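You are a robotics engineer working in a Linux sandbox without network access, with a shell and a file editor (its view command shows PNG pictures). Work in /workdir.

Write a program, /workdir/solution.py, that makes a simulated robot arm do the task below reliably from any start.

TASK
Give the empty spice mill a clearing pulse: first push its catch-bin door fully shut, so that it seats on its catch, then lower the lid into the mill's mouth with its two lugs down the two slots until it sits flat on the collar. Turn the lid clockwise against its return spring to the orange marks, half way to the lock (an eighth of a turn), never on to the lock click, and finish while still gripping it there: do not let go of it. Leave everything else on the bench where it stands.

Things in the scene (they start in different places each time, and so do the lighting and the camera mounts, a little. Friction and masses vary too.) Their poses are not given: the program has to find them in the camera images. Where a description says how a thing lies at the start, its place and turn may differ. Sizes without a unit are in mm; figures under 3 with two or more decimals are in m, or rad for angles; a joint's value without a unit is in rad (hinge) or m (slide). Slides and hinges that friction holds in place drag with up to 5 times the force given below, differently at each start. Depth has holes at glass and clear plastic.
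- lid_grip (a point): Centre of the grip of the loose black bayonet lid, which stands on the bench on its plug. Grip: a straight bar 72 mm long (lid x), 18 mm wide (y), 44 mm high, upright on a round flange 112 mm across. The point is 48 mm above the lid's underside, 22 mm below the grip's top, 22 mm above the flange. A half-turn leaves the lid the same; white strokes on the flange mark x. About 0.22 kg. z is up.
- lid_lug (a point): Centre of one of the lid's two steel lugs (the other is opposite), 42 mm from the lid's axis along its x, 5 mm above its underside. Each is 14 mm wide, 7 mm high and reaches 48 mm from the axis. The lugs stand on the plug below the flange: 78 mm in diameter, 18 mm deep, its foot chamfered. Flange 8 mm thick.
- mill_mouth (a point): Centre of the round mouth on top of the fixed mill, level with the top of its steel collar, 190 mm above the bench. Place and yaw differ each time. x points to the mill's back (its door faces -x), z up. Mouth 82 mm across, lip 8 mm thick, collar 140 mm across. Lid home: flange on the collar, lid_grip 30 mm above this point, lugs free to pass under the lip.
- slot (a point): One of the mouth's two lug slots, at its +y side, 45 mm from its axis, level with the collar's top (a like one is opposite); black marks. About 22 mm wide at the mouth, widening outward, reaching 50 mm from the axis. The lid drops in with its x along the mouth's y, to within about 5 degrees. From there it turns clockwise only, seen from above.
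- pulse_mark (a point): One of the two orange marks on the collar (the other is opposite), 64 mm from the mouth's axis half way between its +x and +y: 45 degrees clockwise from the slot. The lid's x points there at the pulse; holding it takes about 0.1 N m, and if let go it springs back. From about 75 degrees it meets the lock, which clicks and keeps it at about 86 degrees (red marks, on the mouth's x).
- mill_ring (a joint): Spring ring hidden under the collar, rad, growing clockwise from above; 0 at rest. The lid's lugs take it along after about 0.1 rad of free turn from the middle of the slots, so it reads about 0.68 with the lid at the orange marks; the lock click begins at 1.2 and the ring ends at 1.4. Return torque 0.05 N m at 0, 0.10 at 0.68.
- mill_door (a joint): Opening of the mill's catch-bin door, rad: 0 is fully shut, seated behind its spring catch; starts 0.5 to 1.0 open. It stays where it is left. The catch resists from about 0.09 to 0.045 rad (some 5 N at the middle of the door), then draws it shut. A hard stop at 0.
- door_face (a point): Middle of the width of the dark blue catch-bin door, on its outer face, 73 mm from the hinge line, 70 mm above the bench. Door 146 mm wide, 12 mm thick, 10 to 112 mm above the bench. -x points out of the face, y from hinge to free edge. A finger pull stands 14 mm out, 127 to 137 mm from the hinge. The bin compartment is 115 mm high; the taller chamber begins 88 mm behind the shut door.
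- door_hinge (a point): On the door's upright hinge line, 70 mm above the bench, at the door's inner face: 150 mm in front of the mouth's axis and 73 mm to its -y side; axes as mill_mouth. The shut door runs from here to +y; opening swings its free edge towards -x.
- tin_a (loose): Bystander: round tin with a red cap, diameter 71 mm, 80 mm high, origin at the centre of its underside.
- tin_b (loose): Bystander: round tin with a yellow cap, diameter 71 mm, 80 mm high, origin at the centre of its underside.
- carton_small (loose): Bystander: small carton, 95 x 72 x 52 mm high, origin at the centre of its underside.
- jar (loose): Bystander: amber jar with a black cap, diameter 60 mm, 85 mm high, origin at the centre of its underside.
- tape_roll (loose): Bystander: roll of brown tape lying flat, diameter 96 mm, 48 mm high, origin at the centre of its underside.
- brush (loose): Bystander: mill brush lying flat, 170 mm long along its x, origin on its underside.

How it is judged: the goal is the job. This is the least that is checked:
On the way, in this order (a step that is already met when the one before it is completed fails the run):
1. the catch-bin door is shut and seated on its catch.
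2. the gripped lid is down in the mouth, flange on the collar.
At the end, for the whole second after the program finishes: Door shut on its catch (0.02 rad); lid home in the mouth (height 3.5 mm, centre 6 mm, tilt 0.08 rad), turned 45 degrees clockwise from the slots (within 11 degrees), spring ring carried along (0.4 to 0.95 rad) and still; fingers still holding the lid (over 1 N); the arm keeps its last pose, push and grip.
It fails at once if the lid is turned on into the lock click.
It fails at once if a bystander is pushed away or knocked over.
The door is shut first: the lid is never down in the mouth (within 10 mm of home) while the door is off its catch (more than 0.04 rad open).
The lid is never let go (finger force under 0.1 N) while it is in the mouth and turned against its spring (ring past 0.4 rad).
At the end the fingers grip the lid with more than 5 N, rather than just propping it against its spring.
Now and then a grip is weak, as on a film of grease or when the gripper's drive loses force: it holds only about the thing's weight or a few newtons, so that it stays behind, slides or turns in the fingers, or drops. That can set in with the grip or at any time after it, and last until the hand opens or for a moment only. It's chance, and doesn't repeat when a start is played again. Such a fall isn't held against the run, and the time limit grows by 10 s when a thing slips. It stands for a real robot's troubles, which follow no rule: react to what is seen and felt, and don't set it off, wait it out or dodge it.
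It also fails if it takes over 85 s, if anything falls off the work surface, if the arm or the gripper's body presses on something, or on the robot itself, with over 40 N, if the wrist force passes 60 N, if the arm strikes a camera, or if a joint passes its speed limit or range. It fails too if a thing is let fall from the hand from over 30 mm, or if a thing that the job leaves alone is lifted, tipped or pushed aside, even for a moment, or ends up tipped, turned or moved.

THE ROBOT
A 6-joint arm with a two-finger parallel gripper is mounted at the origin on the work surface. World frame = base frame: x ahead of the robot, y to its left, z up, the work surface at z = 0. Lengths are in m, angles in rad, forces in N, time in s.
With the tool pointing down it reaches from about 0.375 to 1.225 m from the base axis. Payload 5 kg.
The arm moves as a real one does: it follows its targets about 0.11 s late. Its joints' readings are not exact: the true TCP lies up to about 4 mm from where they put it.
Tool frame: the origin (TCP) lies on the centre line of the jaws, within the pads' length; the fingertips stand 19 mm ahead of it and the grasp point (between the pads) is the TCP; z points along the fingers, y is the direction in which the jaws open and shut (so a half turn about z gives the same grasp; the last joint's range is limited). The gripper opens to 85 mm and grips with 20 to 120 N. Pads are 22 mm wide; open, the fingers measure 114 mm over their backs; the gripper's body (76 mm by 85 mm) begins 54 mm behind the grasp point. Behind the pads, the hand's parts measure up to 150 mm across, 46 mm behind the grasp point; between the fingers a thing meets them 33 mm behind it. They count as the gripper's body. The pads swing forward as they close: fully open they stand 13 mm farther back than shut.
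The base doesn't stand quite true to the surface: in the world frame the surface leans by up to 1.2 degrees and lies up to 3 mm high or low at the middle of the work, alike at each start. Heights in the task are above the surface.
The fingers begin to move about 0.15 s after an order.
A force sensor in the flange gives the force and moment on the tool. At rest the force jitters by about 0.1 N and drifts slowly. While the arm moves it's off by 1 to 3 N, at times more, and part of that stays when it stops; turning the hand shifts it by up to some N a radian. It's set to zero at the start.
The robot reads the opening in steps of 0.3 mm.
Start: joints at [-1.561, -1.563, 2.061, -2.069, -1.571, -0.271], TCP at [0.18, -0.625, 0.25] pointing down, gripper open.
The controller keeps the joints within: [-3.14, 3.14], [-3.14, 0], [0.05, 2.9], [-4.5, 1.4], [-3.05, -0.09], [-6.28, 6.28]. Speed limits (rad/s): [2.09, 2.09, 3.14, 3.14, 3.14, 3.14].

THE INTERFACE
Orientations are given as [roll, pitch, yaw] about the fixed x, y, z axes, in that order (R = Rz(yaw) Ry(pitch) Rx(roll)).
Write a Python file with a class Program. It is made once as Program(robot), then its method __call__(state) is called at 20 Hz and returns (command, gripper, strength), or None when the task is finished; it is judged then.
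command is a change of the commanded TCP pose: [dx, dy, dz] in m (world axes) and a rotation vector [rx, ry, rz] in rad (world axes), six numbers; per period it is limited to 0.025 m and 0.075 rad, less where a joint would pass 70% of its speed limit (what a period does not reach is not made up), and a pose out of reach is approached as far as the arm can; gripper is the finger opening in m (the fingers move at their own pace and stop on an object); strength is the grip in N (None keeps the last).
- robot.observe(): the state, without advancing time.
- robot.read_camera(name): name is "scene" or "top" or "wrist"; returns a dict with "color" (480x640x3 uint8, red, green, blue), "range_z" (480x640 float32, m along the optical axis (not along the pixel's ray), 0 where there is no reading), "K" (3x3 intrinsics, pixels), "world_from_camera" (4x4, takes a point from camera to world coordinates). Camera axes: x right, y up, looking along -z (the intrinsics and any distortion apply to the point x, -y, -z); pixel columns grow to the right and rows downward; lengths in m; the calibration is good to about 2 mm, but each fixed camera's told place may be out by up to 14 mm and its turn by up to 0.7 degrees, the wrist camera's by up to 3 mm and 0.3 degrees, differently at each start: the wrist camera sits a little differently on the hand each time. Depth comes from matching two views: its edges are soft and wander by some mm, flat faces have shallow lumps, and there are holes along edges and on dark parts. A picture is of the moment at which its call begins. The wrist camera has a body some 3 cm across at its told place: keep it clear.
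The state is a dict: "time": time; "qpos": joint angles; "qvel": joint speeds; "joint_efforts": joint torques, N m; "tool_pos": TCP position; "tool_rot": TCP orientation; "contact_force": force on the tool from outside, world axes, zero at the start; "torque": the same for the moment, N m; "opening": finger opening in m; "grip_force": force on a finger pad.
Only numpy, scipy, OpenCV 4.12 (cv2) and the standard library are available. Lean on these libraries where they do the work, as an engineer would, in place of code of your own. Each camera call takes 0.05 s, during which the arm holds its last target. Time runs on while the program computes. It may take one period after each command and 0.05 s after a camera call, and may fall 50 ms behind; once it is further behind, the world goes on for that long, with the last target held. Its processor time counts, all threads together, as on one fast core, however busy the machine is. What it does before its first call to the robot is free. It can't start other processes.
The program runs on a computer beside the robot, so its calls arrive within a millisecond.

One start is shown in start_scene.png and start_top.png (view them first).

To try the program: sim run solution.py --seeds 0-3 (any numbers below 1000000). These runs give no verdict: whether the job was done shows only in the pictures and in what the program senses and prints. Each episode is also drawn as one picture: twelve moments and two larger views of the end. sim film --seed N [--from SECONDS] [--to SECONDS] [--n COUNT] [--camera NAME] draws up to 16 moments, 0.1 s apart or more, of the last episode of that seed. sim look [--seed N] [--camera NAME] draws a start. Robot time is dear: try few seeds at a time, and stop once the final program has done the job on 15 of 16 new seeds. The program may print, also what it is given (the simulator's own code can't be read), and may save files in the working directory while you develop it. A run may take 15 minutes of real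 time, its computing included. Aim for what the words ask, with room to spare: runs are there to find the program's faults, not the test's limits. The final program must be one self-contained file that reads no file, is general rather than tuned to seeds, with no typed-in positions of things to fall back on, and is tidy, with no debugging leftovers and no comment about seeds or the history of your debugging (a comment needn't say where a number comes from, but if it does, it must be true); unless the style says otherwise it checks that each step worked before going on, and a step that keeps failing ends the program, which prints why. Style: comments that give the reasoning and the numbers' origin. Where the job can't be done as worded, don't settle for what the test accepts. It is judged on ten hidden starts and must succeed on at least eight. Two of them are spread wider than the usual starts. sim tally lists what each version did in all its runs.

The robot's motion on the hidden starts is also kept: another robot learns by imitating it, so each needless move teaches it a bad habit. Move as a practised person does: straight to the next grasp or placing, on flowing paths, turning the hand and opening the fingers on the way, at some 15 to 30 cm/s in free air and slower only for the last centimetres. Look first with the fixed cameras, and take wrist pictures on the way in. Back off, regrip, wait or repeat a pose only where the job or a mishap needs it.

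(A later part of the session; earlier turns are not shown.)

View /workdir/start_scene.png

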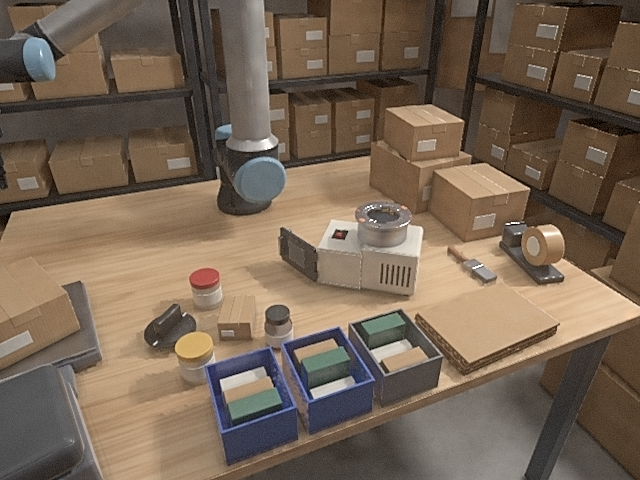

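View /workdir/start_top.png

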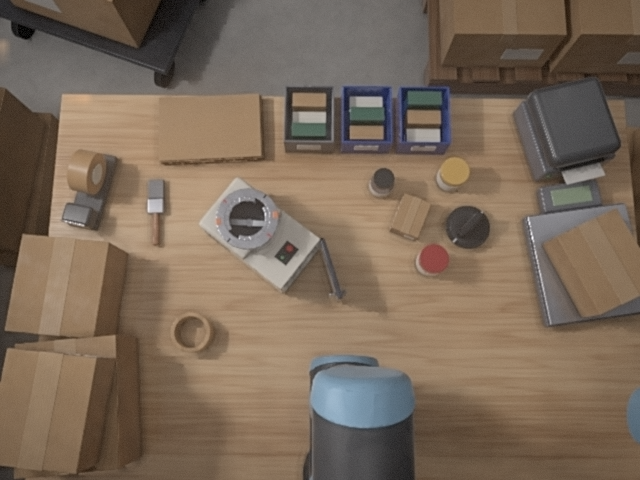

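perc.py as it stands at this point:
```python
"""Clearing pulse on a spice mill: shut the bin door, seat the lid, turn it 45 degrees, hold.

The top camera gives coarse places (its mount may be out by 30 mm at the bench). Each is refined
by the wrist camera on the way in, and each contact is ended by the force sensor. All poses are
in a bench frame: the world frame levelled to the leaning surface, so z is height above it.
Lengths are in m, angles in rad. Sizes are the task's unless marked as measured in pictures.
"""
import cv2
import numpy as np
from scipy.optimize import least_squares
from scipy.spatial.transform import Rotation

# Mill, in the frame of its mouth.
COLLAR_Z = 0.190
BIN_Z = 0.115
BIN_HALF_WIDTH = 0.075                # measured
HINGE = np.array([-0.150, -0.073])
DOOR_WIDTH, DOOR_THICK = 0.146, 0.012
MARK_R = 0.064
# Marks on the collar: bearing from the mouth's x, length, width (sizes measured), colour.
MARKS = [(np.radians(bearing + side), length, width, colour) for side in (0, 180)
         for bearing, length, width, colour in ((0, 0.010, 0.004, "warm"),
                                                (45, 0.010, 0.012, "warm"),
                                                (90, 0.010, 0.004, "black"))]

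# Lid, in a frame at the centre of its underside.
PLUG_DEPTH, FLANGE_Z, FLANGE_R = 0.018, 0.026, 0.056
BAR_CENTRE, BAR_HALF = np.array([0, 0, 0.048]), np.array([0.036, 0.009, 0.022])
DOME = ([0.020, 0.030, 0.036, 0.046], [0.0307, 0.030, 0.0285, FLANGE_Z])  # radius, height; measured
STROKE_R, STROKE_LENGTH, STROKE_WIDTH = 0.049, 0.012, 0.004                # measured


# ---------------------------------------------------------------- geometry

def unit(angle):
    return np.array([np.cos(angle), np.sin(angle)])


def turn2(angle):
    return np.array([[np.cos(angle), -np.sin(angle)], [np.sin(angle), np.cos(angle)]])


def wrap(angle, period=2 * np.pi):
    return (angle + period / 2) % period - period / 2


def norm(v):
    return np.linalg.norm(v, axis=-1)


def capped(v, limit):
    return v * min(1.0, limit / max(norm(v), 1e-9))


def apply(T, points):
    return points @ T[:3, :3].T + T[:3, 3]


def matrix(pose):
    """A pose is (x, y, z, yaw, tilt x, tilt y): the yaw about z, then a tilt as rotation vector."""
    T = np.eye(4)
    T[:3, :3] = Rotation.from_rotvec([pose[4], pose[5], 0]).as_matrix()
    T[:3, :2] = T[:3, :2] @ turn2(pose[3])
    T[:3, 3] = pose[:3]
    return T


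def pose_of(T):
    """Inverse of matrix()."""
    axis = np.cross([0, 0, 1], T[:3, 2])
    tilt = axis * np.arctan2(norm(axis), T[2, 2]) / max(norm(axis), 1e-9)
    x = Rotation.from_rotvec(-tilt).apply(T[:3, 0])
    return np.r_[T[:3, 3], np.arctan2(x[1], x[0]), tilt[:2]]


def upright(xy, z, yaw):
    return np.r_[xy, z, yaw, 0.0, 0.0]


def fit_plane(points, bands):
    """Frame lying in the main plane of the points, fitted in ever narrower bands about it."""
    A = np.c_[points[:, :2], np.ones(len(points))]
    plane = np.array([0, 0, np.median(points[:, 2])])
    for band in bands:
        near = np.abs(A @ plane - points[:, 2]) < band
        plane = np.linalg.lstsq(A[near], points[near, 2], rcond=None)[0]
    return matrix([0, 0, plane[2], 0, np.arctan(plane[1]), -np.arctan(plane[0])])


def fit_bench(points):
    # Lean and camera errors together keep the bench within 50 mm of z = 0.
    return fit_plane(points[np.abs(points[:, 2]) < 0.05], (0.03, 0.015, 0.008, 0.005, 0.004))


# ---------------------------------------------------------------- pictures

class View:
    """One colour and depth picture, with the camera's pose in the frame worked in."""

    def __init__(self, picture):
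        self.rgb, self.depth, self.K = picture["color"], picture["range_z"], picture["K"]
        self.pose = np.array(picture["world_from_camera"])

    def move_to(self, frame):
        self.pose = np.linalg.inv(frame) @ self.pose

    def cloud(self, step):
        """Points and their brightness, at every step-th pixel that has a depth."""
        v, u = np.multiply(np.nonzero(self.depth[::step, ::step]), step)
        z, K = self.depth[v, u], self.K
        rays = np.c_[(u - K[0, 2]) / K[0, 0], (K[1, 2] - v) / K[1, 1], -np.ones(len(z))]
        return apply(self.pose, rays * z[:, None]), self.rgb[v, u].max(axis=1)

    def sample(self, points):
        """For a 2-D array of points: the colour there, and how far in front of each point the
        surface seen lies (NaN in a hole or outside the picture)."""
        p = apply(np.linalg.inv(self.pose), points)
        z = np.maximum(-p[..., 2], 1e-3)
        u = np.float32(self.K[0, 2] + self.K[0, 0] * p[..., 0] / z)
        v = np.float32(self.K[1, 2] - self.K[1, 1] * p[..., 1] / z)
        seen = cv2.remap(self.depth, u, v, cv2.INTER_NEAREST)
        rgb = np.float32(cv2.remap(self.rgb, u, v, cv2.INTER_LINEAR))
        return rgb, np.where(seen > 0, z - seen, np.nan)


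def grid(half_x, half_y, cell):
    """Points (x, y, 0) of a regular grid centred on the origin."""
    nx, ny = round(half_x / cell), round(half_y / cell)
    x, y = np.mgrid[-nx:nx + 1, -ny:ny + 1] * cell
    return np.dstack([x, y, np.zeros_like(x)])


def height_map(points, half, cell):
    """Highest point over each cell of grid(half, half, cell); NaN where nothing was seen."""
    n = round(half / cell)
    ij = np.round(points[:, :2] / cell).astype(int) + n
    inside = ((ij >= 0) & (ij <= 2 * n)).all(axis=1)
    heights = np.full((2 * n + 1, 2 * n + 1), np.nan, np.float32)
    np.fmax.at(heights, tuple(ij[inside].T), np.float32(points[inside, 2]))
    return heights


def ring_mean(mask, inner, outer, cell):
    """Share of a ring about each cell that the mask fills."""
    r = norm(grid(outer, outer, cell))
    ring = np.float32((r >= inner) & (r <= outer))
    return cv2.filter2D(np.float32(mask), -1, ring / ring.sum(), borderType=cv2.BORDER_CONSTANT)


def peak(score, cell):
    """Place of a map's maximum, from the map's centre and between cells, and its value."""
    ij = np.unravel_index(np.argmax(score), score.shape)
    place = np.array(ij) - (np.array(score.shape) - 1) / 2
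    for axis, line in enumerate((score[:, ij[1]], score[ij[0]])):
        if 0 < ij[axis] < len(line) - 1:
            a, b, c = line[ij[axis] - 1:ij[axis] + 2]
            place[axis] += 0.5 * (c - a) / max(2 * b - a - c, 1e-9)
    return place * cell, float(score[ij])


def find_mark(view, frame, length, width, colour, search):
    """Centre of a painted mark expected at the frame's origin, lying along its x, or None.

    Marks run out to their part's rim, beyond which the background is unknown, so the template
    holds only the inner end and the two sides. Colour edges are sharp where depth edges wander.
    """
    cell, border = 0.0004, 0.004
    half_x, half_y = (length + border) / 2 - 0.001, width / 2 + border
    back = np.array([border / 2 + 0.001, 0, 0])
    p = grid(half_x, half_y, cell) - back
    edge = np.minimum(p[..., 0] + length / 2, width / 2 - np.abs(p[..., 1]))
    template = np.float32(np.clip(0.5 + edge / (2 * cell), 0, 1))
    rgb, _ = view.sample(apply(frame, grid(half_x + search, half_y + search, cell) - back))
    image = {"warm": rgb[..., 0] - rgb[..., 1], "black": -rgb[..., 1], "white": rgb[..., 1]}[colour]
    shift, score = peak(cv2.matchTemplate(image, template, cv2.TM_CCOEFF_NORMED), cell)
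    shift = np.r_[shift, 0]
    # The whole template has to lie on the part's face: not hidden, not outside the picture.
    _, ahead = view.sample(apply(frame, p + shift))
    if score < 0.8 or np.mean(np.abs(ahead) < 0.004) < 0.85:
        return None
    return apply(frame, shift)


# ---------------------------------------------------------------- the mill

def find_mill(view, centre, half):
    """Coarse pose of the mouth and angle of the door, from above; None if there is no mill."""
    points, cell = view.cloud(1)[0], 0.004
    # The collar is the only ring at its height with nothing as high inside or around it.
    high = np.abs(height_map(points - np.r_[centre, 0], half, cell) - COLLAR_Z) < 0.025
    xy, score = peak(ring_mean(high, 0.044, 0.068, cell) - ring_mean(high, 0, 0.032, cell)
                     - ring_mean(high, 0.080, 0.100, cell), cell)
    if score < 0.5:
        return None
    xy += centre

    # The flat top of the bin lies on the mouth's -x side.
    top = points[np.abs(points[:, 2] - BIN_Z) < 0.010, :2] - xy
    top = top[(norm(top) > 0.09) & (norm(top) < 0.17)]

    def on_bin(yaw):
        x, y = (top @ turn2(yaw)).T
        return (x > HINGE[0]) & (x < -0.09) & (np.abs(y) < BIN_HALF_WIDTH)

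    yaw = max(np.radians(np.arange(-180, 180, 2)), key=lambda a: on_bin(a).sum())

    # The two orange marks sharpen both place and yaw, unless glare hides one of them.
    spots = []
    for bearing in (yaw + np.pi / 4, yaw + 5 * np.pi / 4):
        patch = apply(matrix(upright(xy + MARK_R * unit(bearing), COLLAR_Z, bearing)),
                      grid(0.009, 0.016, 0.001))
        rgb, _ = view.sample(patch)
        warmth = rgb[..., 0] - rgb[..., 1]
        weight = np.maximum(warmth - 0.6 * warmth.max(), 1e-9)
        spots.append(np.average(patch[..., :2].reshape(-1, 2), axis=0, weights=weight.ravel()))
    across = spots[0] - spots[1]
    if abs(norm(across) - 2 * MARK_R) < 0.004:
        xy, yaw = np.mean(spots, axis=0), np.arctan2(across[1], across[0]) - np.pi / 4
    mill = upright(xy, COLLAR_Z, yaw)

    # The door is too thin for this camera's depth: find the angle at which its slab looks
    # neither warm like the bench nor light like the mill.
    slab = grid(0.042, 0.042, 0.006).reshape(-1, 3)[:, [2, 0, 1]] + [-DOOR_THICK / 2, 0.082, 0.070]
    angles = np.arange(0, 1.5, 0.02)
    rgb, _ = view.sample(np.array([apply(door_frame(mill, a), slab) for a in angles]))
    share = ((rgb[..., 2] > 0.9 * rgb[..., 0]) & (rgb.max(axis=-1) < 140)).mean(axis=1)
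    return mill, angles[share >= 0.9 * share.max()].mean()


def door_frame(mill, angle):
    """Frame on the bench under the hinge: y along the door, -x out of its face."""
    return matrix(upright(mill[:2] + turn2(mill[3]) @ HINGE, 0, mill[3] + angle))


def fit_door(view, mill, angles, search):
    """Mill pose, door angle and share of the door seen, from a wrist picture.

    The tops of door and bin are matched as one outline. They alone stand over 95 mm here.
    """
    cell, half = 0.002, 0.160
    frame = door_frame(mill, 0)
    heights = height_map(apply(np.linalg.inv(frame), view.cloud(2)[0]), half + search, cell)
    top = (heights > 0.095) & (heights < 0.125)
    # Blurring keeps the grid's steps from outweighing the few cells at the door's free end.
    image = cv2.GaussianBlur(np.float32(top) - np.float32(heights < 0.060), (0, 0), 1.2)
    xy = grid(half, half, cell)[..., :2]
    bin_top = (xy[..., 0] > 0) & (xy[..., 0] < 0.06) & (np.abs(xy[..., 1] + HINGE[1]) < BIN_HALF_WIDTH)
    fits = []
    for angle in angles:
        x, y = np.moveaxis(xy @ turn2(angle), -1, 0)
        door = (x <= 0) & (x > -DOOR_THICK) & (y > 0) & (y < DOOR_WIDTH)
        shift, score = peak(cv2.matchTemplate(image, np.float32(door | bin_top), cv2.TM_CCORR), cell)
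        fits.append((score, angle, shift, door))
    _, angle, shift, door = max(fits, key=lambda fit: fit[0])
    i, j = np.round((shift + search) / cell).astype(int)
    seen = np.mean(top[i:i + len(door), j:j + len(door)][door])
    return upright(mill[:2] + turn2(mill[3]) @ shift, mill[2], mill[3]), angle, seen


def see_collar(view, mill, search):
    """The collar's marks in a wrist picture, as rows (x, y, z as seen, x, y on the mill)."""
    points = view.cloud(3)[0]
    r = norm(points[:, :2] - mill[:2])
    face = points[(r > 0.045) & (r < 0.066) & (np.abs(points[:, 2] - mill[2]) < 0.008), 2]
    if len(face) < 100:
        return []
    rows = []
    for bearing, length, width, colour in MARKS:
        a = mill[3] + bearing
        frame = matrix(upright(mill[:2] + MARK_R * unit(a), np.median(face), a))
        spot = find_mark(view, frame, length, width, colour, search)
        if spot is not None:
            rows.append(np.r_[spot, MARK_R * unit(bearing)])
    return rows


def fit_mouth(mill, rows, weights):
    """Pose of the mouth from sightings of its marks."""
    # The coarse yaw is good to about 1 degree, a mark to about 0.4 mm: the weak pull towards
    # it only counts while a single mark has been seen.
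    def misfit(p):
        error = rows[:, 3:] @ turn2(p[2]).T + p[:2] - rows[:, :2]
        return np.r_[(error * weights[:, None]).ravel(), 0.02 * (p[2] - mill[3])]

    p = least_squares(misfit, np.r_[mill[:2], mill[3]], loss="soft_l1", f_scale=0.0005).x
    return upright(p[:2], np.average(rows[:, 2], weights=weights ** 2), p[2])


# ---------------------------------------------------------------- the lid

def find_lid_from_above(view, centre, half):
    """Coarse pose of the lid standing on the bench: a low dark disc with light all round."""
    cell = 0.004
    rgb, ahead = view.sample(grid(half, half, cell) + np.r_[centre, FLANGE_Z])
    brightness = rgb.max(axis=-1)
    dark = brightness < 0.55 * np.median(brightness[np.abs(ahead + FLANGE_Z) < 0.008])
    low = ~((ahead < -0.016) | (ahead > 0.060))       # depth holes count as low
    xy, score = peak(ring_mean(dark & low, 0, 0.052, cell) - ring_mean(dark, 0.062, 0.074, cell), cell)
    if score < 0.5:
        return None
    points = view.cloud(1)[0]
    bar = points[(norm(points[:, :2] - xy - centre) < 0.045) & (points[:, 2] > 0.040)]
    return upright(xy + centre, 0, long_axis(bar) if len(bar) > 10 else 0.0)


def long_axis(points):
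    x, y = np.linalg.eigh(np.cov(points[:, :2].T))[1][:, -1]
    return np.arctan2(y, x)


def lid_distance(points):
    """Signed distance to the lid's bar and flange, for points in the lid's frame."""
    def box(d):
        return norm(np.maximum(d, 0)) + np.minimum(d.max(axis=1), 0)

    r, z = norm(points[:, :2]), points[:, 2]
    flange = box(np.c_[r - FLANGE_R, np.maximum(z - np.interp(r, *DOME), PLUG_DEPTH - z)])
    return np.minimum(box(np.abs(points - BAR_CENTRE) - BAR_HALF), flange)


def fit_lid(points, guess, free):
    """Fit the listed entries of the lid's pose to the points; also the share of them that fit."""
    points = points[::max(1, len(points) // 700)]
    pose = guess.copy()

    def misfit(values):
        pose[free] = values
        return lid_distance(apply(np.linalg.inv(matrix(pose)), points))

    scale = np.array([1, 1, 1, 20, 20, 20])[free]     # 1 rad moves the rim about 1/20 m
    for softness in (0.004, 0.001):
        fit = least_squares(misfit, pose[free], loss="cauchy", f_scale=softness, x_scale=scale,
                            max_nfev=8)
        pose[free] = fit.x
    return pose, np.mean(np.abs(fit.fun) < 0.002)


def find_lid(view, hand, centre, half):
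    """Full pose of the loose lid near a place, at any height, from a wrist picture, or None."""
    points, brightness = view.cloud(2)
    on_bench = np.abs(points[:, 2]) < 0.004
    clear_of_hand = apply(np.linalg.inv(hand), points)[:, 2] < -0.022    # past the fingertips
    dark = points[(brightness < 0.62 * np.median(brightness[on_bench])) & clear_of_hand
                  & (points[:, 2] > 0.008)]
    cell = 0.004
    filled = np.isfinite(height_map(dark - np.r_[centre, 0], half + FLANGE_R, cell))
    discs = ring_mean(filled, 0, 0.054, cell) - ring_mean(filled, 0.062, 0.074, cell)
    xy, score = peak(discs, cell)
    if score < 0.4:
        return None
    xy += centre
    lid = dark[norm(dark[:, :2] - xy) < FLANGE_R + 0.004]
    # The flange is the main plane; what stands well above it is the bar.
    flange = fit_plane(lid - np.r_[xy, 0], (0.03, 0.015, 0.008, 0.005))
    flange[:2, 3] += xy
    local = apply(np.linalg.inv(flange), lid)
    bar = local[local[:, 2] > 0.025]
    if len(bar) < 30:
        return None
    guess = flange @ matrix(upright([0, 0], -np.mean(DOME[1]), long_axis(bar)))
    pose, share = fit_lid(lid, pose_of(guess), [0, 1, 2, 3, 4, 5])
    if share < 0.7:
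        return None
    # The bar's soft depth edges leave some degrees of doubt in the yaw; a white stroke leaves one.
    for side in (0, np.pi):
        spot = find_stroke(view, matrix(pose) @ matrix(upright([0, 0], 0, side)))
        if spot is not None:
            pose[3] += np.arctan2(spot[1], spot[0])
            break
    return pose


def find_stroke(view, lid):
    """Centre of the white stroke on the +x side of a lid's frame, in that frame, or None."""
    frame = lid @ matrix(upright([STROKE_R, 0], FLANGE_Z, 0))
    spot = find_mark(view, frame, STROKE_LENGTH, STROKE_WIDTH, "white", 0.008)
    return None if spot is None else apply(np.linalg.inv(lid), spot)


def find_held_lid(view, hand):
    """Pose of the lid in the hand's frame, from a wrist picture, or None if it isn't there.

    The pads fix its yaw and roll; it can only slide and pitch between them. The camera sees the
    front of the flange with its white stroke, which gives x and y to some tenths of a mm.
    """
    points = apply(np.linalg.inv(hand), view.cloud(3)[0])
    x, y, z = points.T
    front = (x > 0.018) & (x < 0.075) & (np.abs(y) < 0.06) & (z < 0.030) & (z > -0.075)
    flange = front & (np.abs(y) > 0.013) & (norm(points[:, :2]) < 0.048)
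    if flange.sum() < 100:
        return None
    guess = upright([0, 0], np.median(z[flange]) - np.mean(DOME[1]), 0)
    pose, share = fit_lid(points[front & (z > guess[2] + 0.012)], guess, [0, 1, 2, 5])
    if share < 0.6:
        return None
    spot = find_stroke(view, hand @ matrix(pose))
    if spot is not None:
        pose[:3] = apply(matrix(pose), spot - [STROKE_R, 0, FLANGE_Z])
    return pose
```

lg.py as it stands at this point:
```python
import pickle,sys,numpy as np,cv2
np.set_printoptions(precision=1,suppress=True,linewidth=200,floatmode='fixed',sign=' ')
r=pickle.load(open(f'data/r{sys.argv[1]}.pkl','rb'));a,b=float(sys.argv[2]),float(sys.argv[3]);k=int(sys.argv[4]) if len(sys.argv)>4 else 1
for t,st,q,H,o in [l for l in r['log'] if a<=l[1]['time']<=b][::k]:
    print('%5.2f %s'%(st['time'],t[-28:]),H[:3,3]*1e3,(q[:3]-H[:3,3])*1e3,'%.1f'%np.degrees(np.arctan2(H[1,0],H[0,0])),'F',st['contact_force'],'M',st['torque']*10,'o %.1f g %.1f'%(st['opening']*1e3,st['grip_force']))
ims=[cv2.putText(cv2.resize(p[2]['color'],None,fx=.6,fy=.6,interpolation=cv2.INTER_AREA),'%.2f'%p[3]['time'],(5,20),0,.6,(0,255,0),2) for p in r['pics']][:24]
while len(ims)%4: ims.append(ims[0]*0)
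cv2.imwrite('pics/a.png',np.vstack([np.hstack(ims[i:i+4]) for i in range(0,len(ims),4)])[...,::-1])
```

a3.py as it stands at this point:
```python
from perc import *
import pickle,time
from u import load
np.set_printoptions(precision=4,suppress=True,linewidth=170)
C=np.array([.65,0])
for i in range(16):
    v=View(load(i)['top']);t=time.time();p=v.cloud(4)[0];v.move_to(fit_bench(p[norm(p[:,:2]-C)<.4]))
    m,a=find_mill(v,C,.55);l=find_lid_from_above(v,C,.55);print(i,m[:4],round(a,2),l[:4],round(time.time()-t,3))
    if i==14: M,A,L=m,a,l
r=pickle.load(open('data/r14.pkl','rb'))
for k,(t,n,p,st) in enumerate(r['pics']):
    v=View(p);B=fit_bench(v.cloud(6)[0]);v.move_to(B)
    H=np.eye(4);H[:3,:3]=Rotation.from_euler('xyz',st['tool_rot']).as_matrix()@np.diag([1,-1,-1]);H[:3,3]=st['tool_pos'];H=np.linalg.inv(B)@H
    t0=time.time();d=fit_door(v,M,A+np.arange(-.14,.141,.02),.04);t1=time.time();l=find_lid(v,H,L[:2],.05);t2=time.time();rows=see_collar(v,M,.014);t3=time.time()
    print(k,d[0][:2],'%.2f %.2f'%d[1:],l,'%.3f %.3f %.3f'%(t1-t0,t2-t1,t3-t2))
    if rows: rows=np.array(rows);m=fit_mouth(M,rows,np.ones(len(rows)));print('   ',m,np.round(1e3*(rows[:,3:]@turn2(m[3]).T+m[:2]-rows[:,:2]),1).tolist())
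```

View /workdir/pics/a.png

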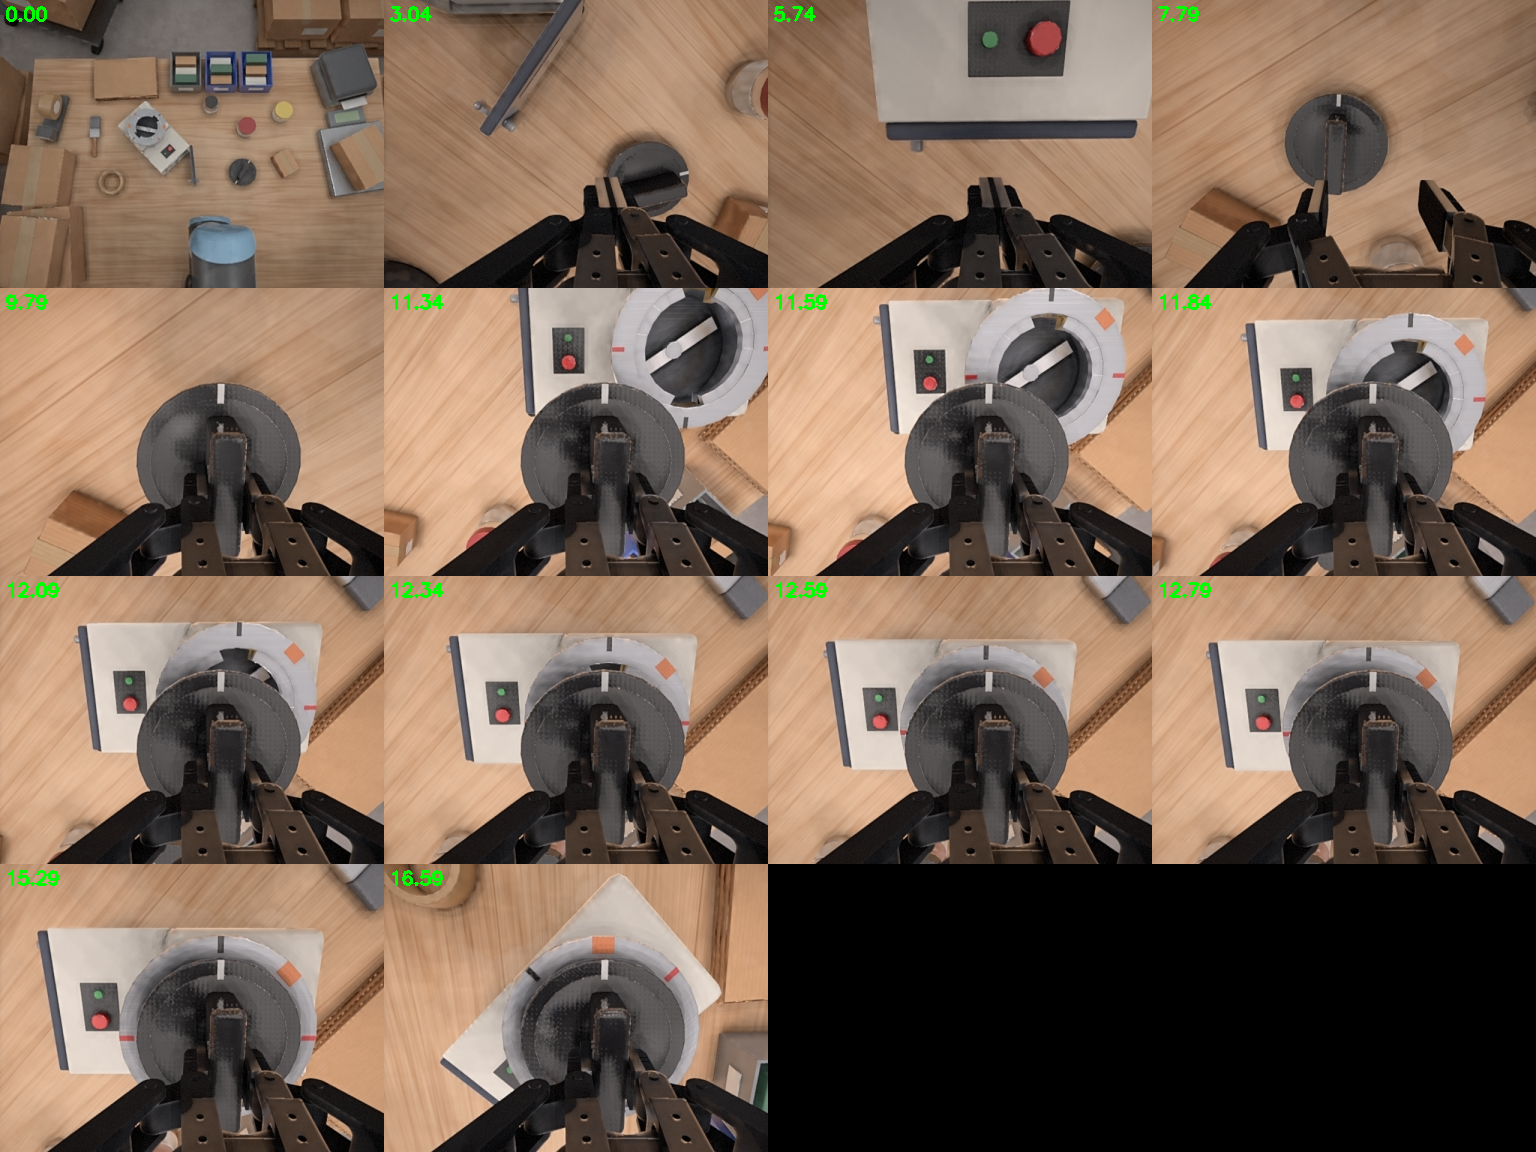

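```bash
cd /workdir; python3 - <<'E'
s=open('perc.py').read()
a=s.index("def fit_door(");b=s.index("def see_collar")
s=s[:a]+'''def fit_door(view, mill, angles, search):
    """Mill pose, door angle and share of the door seen, from a wrist picture.

    The tops of door (112 mm) and bin (115 mm) are matched as one outline: it should cover the
    places at that height where a surface is seen, and none that the camera sees through.
    """
    cell, half = 0.002, 0.160
    level = grid(half + search, half + search, cell) + [0, 0, BIN_Z - 0.002]
    _, ahead = view.sample(apply(door_frame(mill, 0), level))
    solid = np.abs(ahead) < 0.010
    # Blurring keeps the grid's steps from outweighing the few cells at the door's free end.
    image = cv2.GaussianBlur(np.float32(solid) - np.float32(ahead < -0.020), (0, 0), 1.0)
    xy = grid(half, half, cell)[..., :2]
    bin_top = (np.abs(xy - [0.030, -HINGE[1]]) < [0.030, BIN_HALF_WIDTH]).all(axis=-1)
    fits = []
    for angle in angles:
        x, y = np.moveaxis(xy @ turn2(angle), -1, 0)
        door = (x <= 0) & (x >= -DOOR_THICK) & (y > 0) & (y < DOOR_WIDTH)
        match = cv2.matchTemplate(image, np.float32(door | bin_top), cv2.TM_CCORR)
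        fits.append((*peak(match, cell), angle, door))
    shift, _, angle, door = max(fits, key=lambda fit: fit[1])
    i, j = np.round((shift + search) / cell).astype(int)
    seen = np.mean(solid[i:i + len(door), j:j + len(door)][door])
    return upright(mill[:2] + turn2(mill[3]) @ shift, mill[2], mill[3]), angle, seen


'''+s[b:]
s=s.replace('''Points and their brightness, at''','''Points and their colours, at''').replace("self.rgb[v, u].max(axis=1)","self.rgb[v, u]")
a=s.index("def find_lid(view");b=s.index("def find_stroke")
s=s[:a]+'''def find_lid(view, hand, mill, centre, half):
    """Full pose of the loose lid near a place, at any height, from a wrist picture, or None."""
    points, rgb = view.cloud(2)
    bench_red = np.median(rgb[points[:, 2] < 0.004, 0])
    black = (rgb[:, 0] < 0.75 * bench_red) & (rgb[:, 2] > 0.7 * rgb[:, 0])   # dark, and not brown
    past_fingers = apply(np.linalg.inv(hand), points)[:, 2] < -0.022
    in_mouth = (norm(points[:, :2] - mill[:2]) < 0.055) & (points[:, 2] < mill[2] - 0.005)
    points = points[black & past_fingers & ~in_mouth & (points[:, 2] > 0.008)]

    cell, half = 0.004, half + FLANGE_R
    filled = np.isfinite(height_map(points - np.r_[centre, 0], half, cell))
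    discs = ring_mean(filled, 0, 0.054, cell) - ring_mean(filled, 0.062, 0.074, cell)
    for _ in range(3):                                 # other dark things may look round, too
        xy, score = peak(discs, cell)
        if score < 0.35:
            break
        pose = fit_loose_lid(view, points, xy + centre)
        if pose is not None:
            return pose
        discs[norm(grid(half, half, cell)[..., :2] - xy) < FLANGE_R] = 0
    return None


def fit_loose_lid(view, points, xy):
    """Pose of a lid standing grip up at about xy, or None if the points there aren't one."""
    points = points[norm(points[:, :2] - xy) < FLANGE_R + 0.004]
    # The flange is the main plane; what stands well above it is the bar.
    flange = fit_plane(points - np.r_[xy, 0], (0.03, 0.015, 0.008, 0.005))
    flange[:2, 3] += xy
    local = apply(np.linalg.inv(flange), points)
    bar = local[local[:, 2] > 0.025]
    if len(bar) < 30:
        return None
    guess = flange @ matrix(upright([0, 0], -np.mean(DOME[1]), long_axis(bar)))
    pose, share = fit_lid(points, pose_of(guess), [0, 1, 2, 3, 4, 5])
    if share < 0.65:
        return None
    # The bar's soft depth edges leave some degrees of doubt in the yaw; a white stroke leaves one.
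    for side in (0, np.pi):
        spot = find_stroke(view, matrix(pose) @ matrix(upright([0, 0], 0, side)))
        if spot is not None:
            pose[3] += np.arctan2(spot[1], spot[0])
            break
    return pose


'''+s[b:]
s=s.replace('''    guess = upright([0, 0], np.median(z[flange]) - np.mean(DOME[1]), 0)
    pose, share = fit_lid(points[front & (z > guess[2] + 0.012)], guess, [0, 1, 2, 5])
    if share < 0.6:
        return None
''','''    # A first plane through the flange gives the pitch and parts the lid from what lies under it.
    plane = fit_plane(points[flange], (0.03, 0.010, 0.005))
    over = apply(np.linalg.inv(plane), points)[:, 2] > -0.005
    guess = np.r_[0, 0, plane[2, 3] - DOME[1][0], 0, 0, pose_of(plane)[5]]
    pose, share = fit_lid(points[front & over], guess, [0, 1, 2, 5])
    if share < 0.6:
        return None
''')
open('perc.py','w').write(s)
E
sed -i 's/find_lid(v,H,L/find_lid(v,H,M,L/' a3.py; OMP_NUM_THREADS=1 OPENBLAS_NUM_THREADS=1 python3 a3.py | tail -n +17 | grep -v '^   '
cat > a4.py <<'E'
from perc import *
import pickle,time,sys
np.set_printoptions(precision=4,suppress=True,linewidth=170)
r=pickle.load(open(f'data/r{sys.argv[1]}.pkl','rb'))
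for k,(t,n,p,st,B) in enumerate(r['pics']):
    if n!='wrist': continue
    v=View(p);v.move_to(B)
    H=np.eye(4);H[:3,:3]=Rotation.from_euler('xyz',st['tool_rot']).as_matrix()@np.diag([1,-1,-1]);H[:3,3]=st['tool_pos'];H=np.linalg.inv(B)@H
    t0=time.time()
    if k<3: print(r['mill'],fit_door(v,r['mill'],np.arange(0,1.1,.02),.04))
    elif st['opening']<.03: print(t,find_held_lid(v,H),round(time.time()-t0,3))
E
OMP_NUM_THREADS=1 python3 a4.py 0
```

```text
0 [0.608  0.2411] 0.81 0.44 [ 0.5372 -0.0885 -0.      1.4313 -0.0006  0.0034] 0.023 0.036 0.002
1 [0.6102 0.2428] 0.81 0.56 [ 0.5371 -0.0888 -0.      1.4319 -0.0009  0.0003] 0.021 0.027 0.002
2 [0.6087 0.2428] 0.81 0.75 [ 0.5368 -0.0894  0.      1.4317  0.0014  0.003 ] 0.020 0.030 0.002
3 [0.6035 0.2413] 0.81 0.83 [ 0.5363 -0.0892  0.0001 -1.7175 -0.0011  0.0037] 0.021 0.032 0.002
4 [0.6054 0.2419] 0.81 0.87 [ 0.5371 -0.0882  0.0001 -2.8382 -0.0046  0.0051] 0.021 0.031 0.002
5 [0.6053 0.242 ] 0.81 0.86 None 0.020 0.006 0.002
6 [0.6054 0.2419] 0.81 0.88 [ 0.5358 -0.089  -0.0001  1.41    0.0049 -0.0031] 0.020 0.030 0.002
7 [0.6059 0.242 ] 0.81 0.88 [ 0.5373 -0.0892 -0.0001  1.4414  0.0052  0.0065] 0.021 0.028 0.002
8 [0.609  0.2421] 0.81 0.72 [ 0.5371 -0.0893 -0.      1.4292  0.0011  0.0025] 0.021 0.031 0.002
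9 [0.6081 0.241 ] 0.81 0.58 [ 0.5374 -0.0892 -0.      1.4242  0.0013 -0.0011] 0.020 0.025 0.002
10 [0.6123 0.2375] 0.77 0.43 [ 0.5381 -0.0895 -0.      1.4361  0.003   0.0004] 0.020 0.029 0.002
11 [0.6086 0.2429] 0.83 0.40 [ 0.5379 -0.0893  0.      1.4297  0.001  -0.0002] 0.020 0.024 0.002
12 [0.607  0.2433] 0.83 0.59 [ 0.5367 -0.0886 -0.0001  1.4187  0.0055 -0.005 ] 0.021 0.026 0.002
13 [0.6086 0.2431] 0.81 0.74 [ 0.5369 -0.0886 -0.0001  1.4247  0.0009 -0.0037] 0.020 0.030 0.002
14 [0.6049 0.2419] 0.81 0.82 [ 0.5371 -0.0881 -0.0001  1.4345 -0.0019 -0.001 ] 0.020 0.031 0.002
15 [0.6069 0.2433] 0.79 0.88 [ 0.5374 -0.0888  0.0001  1.455   0.0034  0.0023] 0.021 0.030 0.002
16 [0.6079 0.2477] 0.81 0.92 [ 0.5313 -0.0824  0.0002  1.2705 -0.0327 -0.04  ] 0.020 0.037 0.006
17 [0.6074 0.2501] 0.83 0.81 [ 0.535  -0.0882 -0.0001  1.4244  0.0061 -0.0001] 0.021 0.029 0.006
18 [0.6082 0.2513] 0.83 0.84 [ 0.5348 -0.0872 -0.0001  1.426  -0.0021  0.0008] 0.021 0.026 0.006
19 [0.6056 0.246 ] 0.77 0.90 [ 0.5352 -0.0886  0.      1.473   0.0065  0.0071] 0.021 0.031 0.007
20 [0.6037 0.2451] 0.77 0.76 None 0.021 0.007 0.007
21 [0.6036 0.2452] 0.77 0.73 None 0.021 0.007 0.006
[0.5925 0.2358 0.188  0.7587 0.     0.    ] (array([0.5968, 0.2322, 0.188 , 0.7587, 0.    , 0.    ]), np.float64(0.9), np.float64(0.8283752860411899))
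[0.5925 0.2358 0.188  0.7587 0.     0.    ] (array([0.5948, 0.2356, 0.188 , 0.7587, 0.    , 0.    ]), np.float64(0.0), np.float64(0.9563492063492064))
lift [ 0.0003 -0.0014 -0.0569  0.      0.     -0.0021] 0.018
near [ 0.0001 -0.0014 -0.0567  0.      0.      0.0056] 0.02
near [ 0.0001 -0.0014 -0.0567  0.      0.      0.0051] 0.016
near [ 0.0003 -0.0014 -0.057   0.      0.     -0.0013] 0.016
near [ 0.0001 -0.0014 -0.0568  0.      0.      0.0043] 0.018
near [ 0.0001 -0.0014 -0.0566  0.      0.      0.0073] 0.017
near [ 0.0002 -0.0014 -0.0569  0.      0.      0.0016] 0.017
near [ 0.0001 -0.0014 -0.0567  0.      0.      0.0058] 0.016
seat [ 0.0001 -0.0013 -0.0568  0.      0.      0.0032] 0.016
turn [ 0.0001 -0.0012 -0.0568  0.      0.      0.0029] 0.019
```

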